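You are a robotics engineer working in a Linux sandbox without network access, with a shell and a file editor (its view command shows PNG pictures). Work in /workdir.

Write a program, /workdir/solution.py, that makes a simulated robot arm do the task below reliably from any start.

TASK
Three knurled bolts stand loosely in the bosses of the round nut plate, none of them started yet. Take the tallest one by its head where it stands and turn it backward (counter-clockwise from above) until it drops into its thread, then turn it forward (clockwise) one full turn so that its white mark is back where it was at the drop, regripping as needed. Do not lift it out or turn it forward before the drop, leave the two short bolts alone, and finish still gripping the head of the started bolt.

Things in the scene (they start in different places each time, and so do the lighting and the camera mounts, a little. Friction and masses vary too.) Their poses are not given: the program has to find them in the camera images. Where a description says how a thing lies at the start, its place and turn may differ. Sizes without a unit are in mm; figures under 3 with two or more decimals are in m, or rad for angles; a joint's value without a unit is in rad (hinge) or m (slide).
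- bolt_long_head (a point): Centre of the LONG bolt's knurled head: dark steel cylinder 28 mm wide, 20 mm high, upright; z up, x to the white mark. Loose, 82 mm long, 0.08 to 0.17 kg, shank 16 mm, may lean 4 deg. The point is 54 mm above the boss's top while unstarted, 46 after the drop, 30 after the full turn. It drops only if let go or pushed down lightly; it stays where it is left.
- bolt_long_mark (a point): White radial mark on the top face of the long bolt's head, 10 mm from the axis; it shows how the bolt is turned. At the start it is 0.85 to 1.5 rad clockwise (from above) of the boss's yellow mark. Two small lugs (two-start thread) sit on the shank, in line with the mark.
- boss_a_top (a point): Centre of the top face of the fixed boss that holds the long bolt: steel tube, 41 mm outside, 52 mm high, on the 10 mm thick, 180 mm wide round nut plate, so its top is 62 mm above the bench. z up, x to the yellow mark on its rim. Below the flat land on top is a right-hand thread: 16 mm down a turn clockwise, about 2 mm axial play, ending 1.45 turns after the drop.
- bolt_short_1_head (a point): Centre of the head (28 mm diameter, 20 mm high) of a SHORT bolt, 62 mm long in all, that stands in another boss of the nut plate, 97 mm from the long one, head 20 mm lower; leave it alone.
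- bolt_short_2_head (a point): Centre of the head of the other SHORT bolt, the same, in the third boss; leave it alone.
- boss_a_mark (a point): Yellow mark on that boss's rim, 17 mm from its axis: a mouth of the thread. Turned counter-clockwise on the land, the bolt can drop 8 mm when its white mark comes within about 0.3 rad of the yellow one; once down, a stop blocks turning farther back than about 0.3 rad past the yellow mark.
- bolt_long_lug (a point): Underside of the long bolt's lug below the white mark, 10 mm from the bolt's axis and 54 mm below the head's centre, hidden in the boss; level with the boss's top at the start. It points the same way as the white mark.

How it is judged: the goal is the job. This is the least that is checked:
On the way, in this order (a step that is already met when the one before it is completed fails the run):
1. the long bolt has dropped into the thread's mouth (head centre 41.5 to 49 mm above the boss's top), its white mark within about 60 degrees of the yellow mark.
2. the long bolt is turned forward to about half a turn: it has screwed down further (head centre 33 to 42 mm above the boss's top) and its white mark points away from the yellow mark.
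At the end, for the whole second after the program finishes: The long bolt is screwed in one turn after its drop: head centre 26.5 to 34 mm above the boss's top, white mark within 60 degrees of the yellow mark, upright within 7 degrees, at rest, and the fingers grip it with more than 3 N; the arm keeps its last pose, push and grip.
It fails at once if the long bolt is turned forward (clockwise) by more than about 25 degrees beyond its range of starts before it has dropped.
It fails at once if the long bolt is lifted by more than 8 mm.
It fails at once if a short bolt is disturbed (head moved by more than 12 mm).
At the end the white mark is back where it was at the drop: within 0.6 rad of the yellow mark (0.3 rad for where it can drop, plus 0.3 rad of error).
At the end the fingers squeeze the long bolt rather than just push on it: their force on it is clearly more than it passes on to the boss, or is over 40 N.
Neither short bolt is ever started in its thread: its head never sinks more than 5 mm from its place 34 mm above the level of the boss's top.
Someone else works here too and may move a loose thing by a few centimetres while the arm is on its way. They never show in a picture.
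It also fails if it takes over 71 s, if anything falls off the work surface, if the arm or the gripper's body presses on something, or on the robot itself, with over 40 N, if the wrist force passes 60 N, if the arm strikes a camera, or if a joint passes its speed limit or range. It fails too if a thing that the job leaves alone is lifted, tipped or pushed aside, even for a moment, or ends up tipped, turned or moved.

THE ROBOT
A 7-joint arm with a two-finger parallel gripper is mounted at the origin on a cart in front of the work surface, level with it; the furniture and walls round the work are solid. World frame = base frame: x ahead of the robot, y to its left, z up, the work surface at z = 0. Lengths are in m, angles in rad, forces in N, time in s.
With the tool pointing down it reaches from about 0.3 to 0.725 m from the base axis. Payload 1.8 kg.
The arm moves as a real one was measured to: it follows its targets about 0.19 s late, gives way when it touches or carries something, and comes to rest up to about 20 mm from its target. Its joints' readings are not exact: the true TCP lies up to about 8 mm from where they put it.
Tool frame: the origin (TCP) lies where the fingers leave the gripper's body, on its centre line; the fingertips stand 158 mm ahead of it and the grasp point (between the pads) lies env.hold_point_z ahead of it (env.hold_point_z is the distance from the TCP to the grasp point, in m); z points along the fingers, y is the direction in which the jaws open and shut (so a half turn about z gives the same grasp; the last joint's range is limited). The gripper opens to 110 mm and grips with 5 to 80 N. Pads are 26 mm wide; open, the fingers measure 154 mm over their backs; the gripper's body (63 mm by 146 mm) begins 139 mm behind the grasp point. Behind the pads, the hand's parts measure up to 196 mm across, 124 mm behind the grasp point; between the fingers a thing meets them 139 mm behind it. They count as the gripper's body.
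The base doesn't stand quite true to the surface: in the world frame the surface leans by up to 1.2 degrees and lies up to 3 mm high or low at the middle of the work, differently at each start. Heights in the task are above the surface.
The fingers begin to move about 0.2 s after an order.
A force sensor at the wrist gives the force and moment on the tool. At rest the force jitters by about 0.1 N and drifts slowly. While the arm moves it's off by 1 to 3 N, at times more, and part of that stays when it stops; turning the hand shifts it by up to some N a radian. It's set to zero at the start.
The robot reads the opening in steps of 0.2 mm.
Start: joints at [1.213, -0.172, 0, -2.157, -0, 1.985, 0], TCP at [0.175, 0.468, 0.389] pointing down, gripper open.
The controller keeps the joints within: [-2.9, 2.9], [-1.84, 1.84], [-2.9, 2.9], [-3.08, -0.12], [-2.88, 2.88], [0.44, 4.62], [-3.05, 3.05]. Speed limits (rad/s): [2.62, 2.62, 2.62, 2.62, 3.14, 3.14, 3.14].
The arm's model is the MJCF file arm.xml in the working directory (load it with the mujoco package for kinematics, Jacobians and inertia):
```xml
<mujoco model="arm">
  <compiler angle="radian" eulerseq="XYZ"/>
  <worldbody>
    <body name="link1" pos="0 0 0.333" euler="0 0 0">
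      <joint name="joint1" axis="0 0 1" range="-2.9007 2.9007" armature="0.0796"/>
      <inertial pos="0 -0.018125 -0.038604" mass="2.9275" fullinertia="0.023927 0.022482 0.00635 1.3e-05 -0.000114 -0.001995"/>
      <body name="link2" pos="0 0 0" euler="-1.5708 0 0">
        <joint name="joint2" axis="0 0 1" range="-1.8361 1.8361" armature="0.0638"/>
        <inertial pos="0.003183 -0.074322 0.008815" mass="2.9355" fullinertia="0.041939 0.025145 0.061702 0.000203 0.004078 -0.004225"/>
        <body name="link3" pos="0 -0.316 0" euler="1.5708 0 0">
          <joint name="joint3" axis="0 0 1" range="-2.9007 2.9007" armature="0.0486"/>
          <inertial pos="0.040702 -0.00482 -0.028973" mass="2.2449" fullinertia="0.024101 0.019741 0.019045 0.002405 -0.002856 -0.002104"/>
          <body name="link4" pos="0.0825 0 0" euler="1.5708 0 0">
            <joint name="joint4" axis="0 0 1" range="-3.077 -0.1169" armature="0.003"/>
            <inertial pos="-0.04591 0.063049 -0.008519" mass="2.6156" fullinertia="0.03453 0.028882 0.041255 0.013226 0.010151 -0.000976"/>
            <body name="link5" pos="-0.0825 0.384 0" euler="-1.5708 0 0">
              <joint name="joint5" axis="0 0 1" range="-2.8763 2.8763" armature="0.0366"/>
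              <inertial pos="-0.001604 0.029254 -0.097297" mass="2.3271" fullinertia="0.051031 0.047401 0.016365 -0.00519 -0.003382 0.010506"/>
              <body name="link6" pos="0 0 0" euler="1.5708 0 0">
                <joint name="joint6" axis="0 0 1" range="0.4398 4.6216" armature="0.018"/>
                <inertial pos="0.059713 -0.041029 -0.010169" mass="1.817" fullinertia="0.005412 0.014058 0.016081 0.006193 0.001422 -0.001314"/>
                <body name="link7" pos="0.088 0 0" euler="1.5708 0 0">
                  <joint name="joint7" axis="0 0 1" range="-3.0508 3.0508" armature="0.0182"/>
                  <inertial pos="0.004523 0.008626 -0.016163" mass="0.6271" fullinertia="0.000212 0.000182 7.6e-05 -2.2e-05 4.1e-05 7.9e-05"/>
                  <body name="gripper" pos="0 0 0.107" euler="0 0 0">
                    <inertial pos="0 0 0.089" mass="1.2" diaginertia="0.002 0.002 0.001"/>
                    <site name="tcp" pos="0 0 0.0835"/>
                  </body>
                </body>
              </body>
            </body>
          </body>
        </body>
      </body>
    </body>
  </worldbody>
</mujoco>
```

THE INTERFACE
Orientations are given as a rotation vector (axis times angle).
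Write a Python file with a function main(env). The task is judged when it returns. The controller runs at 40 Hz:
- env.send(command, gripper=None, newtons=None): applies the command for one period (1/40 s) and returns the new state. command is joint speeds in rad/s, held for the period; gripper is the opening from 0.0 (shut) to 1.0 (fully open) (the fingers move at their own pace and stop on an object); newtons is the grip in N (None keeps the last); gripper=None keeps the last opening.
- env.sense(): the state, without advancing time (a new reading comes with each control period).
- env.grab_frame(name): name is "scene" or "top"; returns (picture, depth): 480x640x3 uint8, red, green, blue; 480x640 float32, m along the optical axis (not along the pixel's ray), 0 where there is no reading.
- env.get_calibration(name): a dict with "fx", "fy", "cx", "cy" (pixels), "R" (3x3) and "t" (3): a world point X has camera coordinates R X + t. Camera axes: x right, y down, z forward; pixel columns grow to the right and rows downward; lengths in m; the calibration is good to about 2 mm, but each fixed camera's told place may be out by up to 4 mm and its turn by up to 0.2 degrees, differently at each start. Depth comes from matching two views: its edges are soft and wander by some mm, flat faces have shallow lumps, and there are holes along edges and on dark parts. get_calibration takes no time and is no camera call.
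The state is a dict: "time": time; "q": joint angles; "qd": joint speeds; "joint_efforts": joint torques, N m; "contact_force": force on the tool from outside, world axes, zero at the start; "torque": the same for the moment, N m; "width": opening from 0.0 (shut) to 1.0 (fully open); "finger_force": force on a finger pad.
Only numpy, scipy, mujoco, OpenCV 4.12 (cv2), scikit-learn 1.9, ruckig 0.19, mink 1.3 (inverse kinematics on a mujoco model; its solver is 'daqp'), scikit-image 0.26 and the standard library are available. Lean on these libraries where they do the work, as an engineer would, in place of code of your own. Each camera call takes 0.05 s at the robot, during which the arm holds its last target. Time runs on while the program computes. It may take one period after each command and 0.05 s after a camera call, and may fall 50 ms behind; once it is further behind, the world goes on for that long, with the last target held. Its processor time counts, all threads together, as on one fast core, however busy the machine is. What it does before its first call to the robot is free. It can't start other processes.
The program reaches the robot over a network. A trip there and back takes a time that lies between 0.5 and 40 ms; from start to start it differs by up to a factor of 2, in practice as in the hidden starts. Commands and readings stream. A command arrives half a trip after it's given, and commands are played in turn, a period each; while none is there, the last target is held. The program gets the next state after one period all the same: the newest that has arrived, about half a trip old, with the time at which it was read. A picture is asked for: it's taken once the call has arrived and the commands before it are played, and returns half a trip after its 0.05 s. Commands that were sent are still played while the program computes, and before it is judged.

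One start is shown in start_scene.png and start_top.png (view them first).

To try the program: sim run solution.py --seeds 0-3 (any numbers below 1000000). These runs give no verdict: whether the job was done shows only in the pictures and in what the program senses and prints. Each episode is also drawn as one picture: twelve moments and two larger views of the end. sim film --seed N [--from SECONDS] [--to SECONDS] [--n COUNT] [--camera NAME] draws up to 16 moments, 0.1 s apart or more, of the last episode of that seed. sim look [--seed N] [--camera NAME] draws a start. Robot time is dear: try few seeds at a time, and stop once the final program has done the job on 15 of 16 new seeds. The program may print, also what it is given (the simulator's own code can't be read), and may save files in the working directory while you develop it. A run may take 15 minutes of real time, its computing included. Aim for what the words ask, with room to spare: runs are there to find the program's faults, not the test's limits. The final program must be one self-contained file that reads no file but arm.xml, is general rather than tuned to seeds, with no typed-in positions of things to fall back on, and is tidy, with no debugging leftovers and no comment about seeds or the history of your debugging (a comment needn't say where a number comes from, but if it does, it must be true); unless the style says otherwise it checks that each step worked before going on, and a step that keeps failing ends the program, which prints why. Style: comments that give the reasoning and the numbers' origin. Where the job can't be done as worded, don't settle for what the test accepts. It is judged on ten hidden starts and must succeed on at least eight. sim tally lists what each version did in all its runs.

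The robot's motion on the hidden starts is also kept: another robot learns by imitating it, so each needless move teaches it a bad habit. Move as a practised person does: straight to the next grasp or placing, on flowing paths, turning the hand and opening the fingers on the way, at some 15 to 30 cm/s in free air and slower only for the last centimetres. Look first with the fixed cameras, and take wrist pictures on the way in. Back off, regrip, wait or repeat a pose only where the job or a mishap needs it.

View /workdir/start_scene.png

View /workdir/start_top.png

```bash
cd /workdir; ls -la; sim --help; cat arm.xml | head -5; nproc; python -V
```

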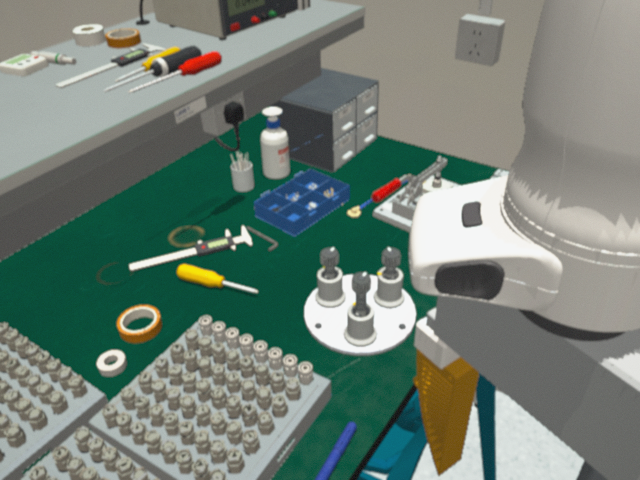

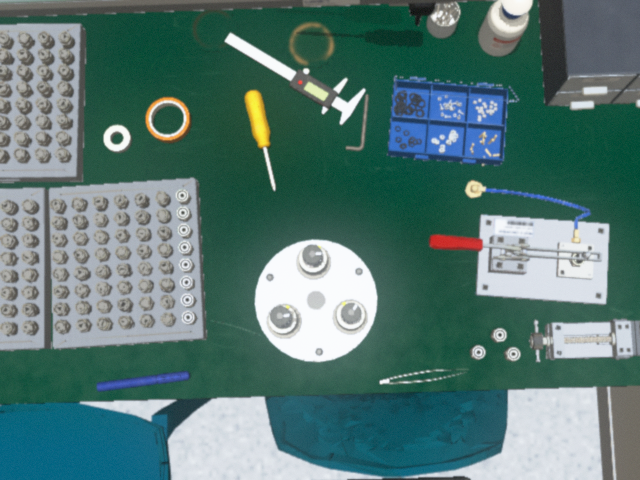

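```text
total 980
drwxr-xr-x  3 agent agent   4096 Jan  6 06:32 .
drwxr-xr-x 23 root  root    4096 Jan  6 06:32 ..
-rw-r--r--  1 agent agent   2521 Jan  1  1970 arm.xml
drwxr-xr-x  2 agent agent   4096 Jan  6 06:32 pics
-rw-r--r--  1 agent agent 478039 Jan  1  1970 start_scene.png
-rw-r--r--  1 agent agent 503985 Jan  1  1970 start_top.png
usage: sim [-h] {run,look,film,tally} ...

positional arguments:
  {run,look,film,tally}

options:
  -h, --help            show this help message and exit
<mujoco model="arm">
  <compiler angle="radian" eulerseq="XYZ"/>
  <worldbody>
    <body name="link1" pos="0 0 0.333" euler="0 0 0">
      <joint name="joint1" axis="0 0 1" range="-2.9007 2.9007" armature="0.0796"/>
4
Python 3.13.15
```

```bash
cd /workdir; sim run --help; sim look --help; sim film --help; sim tally; ls pics
python -c "
import cv2
a=cv2.imread('start_top.png')[230:370,245:385]
b=cv2.imread('start_scene.png')[225:365,290:430]
cv2.imwrite('/tmp/z.png',cv2.resize(cv2.hconcat([a,b]),None,fx=6,fy=6,interpolation=cv2.INTER_CUBIC))"
```

View /tmp/z.png

```text
usage: sim run [-h] [--seeds SEEDS] [--film] program

positional arguments:
  program

options:
  -h, --help     show this help message and exit
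  --seeds SEEDS
  --film
usage: sim look [-h] [--seed SEED] [--camera CAMERA]

options:
  -h, --help       show this help message and exit
  --seed SEED
  --camera CAMERA
usage: sim film [-h] [--seed SEED] [--from START] [--to STOP] [--n N]
                [--camera CAMERA]

options:
  -h, --help       show this help message and exit
  --seed SEED
  --from START
  --to STOP
  --n N
  --camera CAMERA
no runs yet
```

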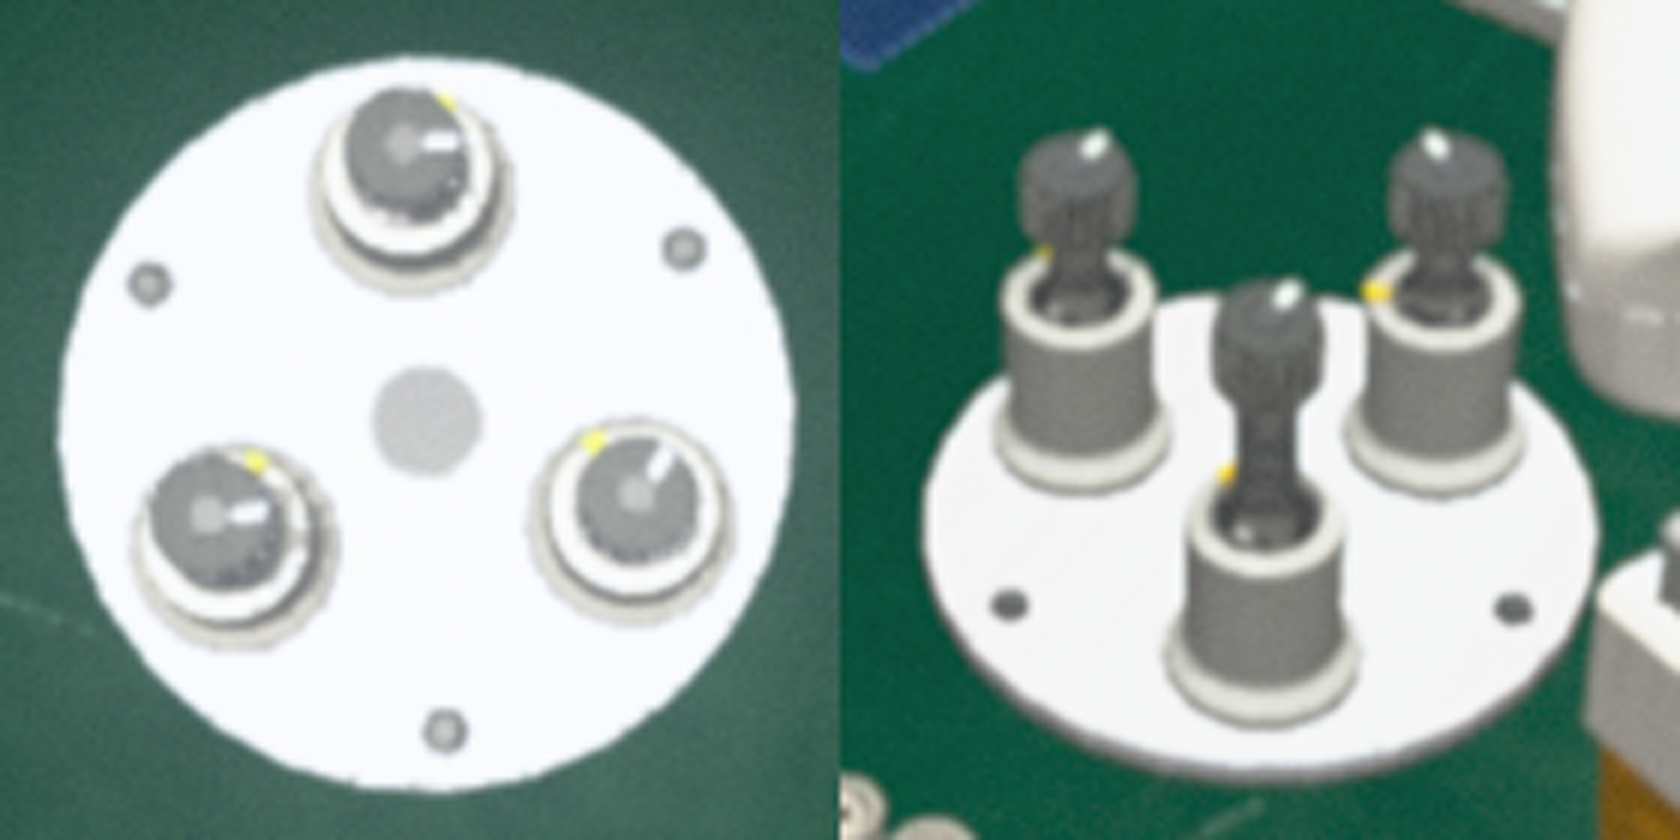

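```bash
cd /workdir; mkdir -p data; cat > capture.py <<'E'
import numpy as np, pickle, time, os
def main(env):
    d={'hold':env.hold_point_z,'state':env.sense()}
    for n in ('top','scene'):
        d[n]=[env.grab_frame(n) for _ in range(2)]
        d[n+'_cal']=env.get_calibration(n)
    k=len([f for f in os.listdir('data') if f.startswith('cap')])
    pickle.dump(d,open('data/cap_%d.pkl'%time.time_ns(),'wb'))
    print(d['hold'],d['state'],d['top_cal'],d['scene_cal'],env.sense()['time'],[a for a in dir(env) if a[0]!='_'])
E
time sim run capture.py --seeds 0-1; ls data pics
```

```text
seed 0: ran (1.5 s)
  peaks (forces smoothed over 0.04 s; joint_speed as a share of its limit): {'wrist_N': 0.03, 'joint_speed': 0.0}
  printed:
    0.1389 {'time': 0.0, 'q': array([ 1.21297479e+00, -1.69365040e-01,  4.83892704e-05, -2.15887328e+00,
           -1.84514920e-07,  1.98533821e+00,  4.76826839e-05]), 'qd': array([-8.45935955e-04, -2.47740333e-04, -1.05670268e-03,  2.05136713e-05,
            4.67390589e-04,  1.05779436e-03, -1.23497387e-04]), 'joint_efforts': array([-1.21273486e-01, -2.78623545e+01, -2.92087178e-01,  2.55120177e+01,
            7.18461720e-01,  2.71978726e+00,  1.38772140e-02]), 'contact_force': array([0., 0., 0.]), 'torque': array([-0.00301524, -0.00195037, -0.0045354 ]), 'finger_force': 0.0, 'width': 0.9995022624434389} {'fx': 982.2916880914206, 'fy': 982.2916880914206, 'cx': 317.54042675651925, 'cy': 247.33846906345494, 'R': array([[ 0.0040318 , -0.99995386, -0.00871956],
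           [-0.98690535, -0.00257283, -0.16127989],
           [ 0.16125001,  0.00925563, -0.98687019]]), 't': array([0.12406865, 0.59477291, 1.35079121])} {'fx': 586.4581066530269, 'fy': 586.4581066530269, 'cx': 327.46502903870066, 'cy': 232.8991340790076, 'R': array([[-0.84218848, -0.5385221 , -0.02669307],
           [-0.29612074,  0.50333683, -0.81176631],
           [ 0.4505897 , -0.67575586, -0.58337204]]), 't': array([0.51759483, 0.22006241, 0.80721509])} 0.2 ['MotionError', 'get_calibration', 'grab_frame', 'hold_point_z', 'send', 'sense']
seed 1: ran (1.5 s)
  peaks (forces smoothed over 0.04 s; joint_speed as a share of its limit): {'wrist_N': 0.06, 'joint_speed': 0.0}
  printed:
    0.1389 {'time': 0.0, 'q': array([ 1.21300548e+00, -1.69272815e-01,  3.66850504e-06, -2.15886020e+00,
            8.56644796e-06,  1.98542073e+00, -1.26903399e-05]), 'qd': array([-0.00073225,  0.00012727,  0.00115441,  0.00069876,  0.00051638,
            0.00064373,  0.00057005]), 'joint_efforts': array([-4.26762701e-01, -2.73608558e+01, -6.48598856e-01,  2.56293193e+01,
            7.09538309e-01,  2.77450461e+00,  1.31648425e-02]), 'contact_force': array([0., 0., 0.]), 'torque': array([ 0.00447558, -0.01023991,  0.00302958]), 'finger_force': 0.0, 'width': 0.9995022624434389} {'fx': 982.2916880914206, 'fy': 982.2916880914206, 'cx': 317.54042675651925, 'cy': 247.33846906345494, 'R': array([[-0.01911169, -0.9997941 ,  0.00681983],
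           [-0.99250683,  0.01814816, -0.12083395],
           [ 0.1206853 , -0.00907806, -0.99264931]]), 't': array([0.11689751, 0.5613874 , 1.37032825])} {'fx': 586.4581066530269, 'fy': 586.4581066530269, 'cx': 327.46502903870066, 'cy': 232.8991340790076, 'R': array([[-0.81387714, -0.58094051,  0.0105894 ],
           [-0.34800156,  0.47278139, -0.80955091],
           [ 0.46529444, -0.6625601 , -0.58695417]]), 't': array([0.55544181, 0.24517469, 0.80378688])} 0.2 ['MotionError', 'get_calibration', 'grab_frame', 'hold_point_z', 'send', 'sense']
2 run
data:
cap_1799217214575781341.pkl
cap_1799217214886190192.pkl

pics:

real	0m10.541s
user	0m0.047s
sys	0m0.000s
```

```bash
cd /workdir; sed -i '/print(d/d' capture.py; sim run capture.py --seeds 2-15 | tail -2; cat > load.py <<'E'
import pickle,glob,numpy as np
def caps(): return [pickle.load(open(f,'rb')) for f in sorted(glob.glob('/workdir/data/cap_*'))]
E
python -c "
from load import *
import cv2
C=caps()
for n in ('top','scene'):
  ims=[cv2.resize(c[n][0][0][...,::-1],(480,360),interpolation=cv2.INTER_AREA) for c in C]
  cv2.imwrite('/tmp/%s.png'%n,cv2.vconcat([cv2.hconcat(ims[i:i+4]) for i in range(0,16,4)]))
for c in C: print([(-c[n+'_cal']['R'].T@c[n+'_cal']['t']).round(3) for n in ('top','scene')])
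"; ls pics; ls
```

View /tmp/top.png

View /tmp/scene.png

```text
  peaks (forces smoothed over 0.04 s; joint_speed as a share of its limit): {'wrist_N': 0.04, 'joint_speed': 0.0}
14 run
[array([0.369, 0.113, 1.43 ]), array([0.137, 0.713, 0.663])]
[array([0.394, 0.119, 1.427]), array([0.163, 0.739, 0.664])]
[array([0.35 , 0.091, 1.449]), array([0.131, 0.71 , 0.671])]
[array([0.342, 0.102, 1.44 ]), array([0.129, 0.726, 0.661])]
[array([0.347, 0.092, 1.45 ]), array([0.143, 0.736, 0.666])]
[array([0.389, 0.121, 1.427]), array([0.157, 0.744, 0.684])]
[array([0.375, 0.092, 1.456]), array([0.164, 0.745, 0.69 ])]
[array([0.355, 0.126, 1.442]), array([0.126, 0.74 , 0.677])]
[array([0.362, 0.121, 1.449]), array([0.144, 0.757, 0.656])]
[array([0.359, 0.104, 1.42 ]), array([0.118, 0.715, 0.659])]
[array([0.378, 0.103, 1.459]), array([0.133, 0.735, 0.666])]
[array([0.337, 0.124, 1.417]), array([0.12 , 0.748, 0.666])]
[array([0.333, 0.123, 1.452]), array([0.145, 0.741, 0.661])]
[array([0.386, 0.094, 1.432]), array([0.15 , 0.734, 0.666])]
[array([0.333, 0.121, 1.419]), array([0.137, 0.74 , 0.645])]
[array([0.343, 0.08 , 1.416]), array([0.117, 0.724, 0.658])]
arm.xml
capture.py
data
load.py
pics
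start_scene.png
start_top.png
```

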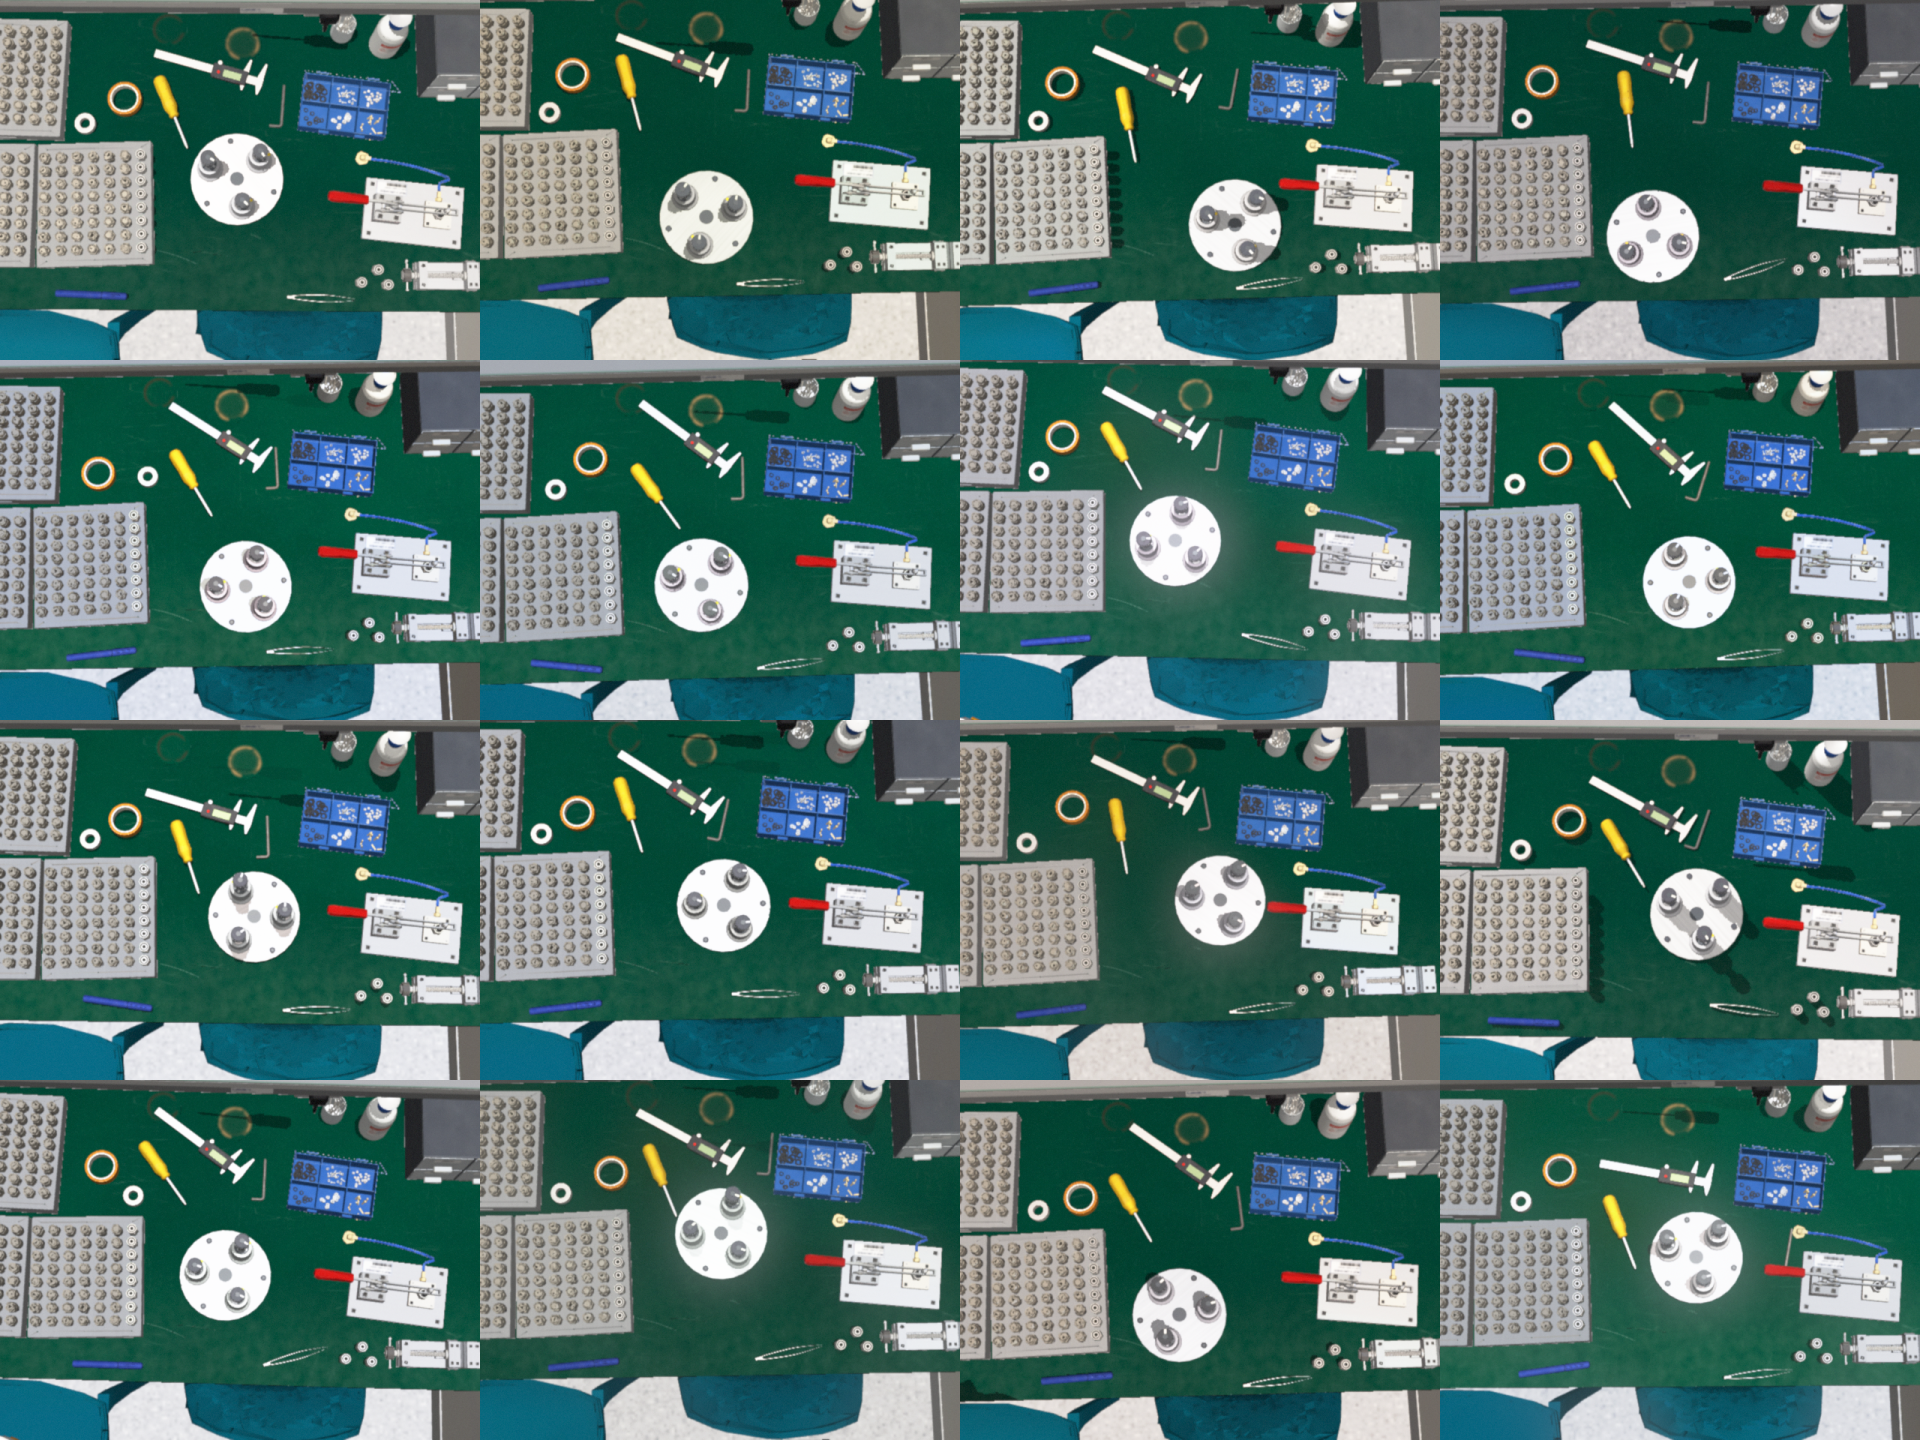

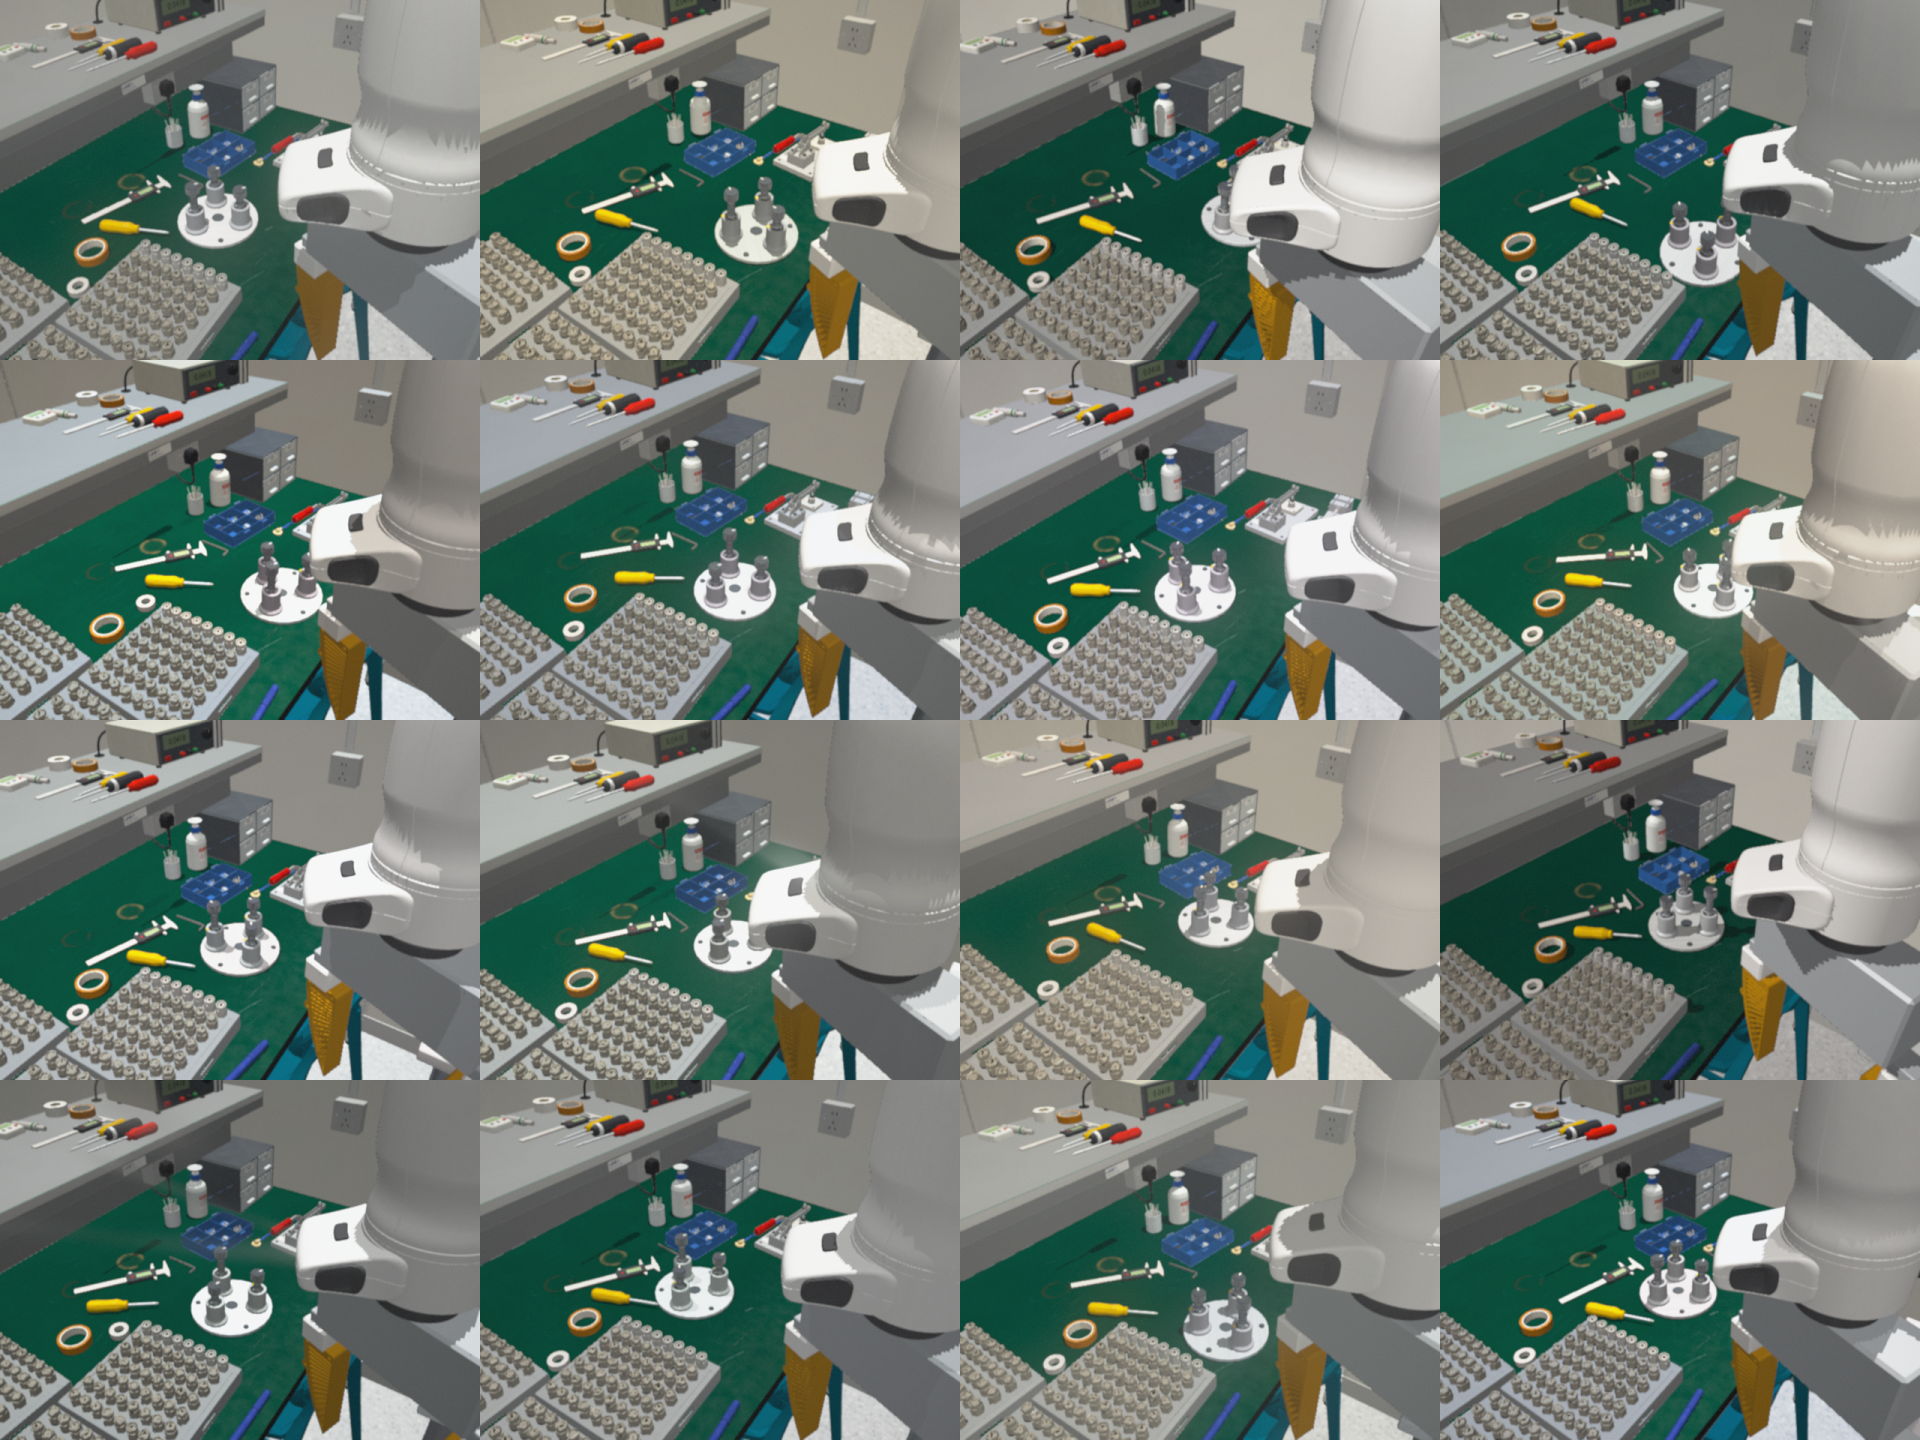

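```bash
cd /workdir; cat > v1.py <<'E'
from load import *
import cv2
C=caps()
def cloud(dep,c):
    v,u=np.mgrid[:480,:640]
    P=np.stack([(u-c['cx'])/c['fx']*dep,(v-c['cy'])/c['fy']*dep,dep],-1)
    return (P-c['t'])@c['R']
rows=[]
for c in C:
    im,dep=c['top'][0]
    g=im.min(2); m=(g>170).astype(np.uint8)
    n,l,s,ce=cv2.connectedComponentsWithStats(m)
    k=[i for i in range(1,n) if 110<s[i,2]<135 and 110<s[i,3]<135][0]
    x,y=s[k,0]+s[k,2]//2,s[k,1]+s[k,3]//2
    P=cloud(dep,c['top_cal']); z=P[...,2]
    zi=cv2.applyColorMap(np.clip(z/0.14*255,0,255).astype(np.uint8),cv2.COLORMAP_TURBO); zi[dep==0]=0
    print(P[y,x].round(3))
    rows.append(cv2.resize(cv2.hconcat([im[y-70:y+62,x-66:x+66,::-1],zi[y-70:y+62,x-66:x+66]]),None,fx=3.6,fy=3.6,interpolation=cv2.INTER_NEAREST))
for j in range(2):
  cv2.imwrite('/tmp/d%d.png'%j,cv2.vconcat([cv2.hconcat(rows[i:i+2]) for i in range(8*j,8*j+8,2)]))
E
python v1.py
```

View /tmp/d0.png

View /tmp/d1.png

```text
[0.611 0.13  0.021]
[0.506 0.13  0.013]
[0.502 0.045 0.012]
[0.48  0.166 0.009]
[0.51  0.098 0.014]
[0.531 0.138 0.003]
[0.585 0.151 0.022]
[0.522 0.084 0.008]
[0.571 0.099 0.006]
[0.576 0.078 0.011]
[0.595 0.047 0.006]
[0.587 0.082 0.012]
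[0.57  0.132 0.013]
[0.636 0.115 0.006]
[0.508 0.158 0.007]
[ 0.605  0.088 -0.003]
```

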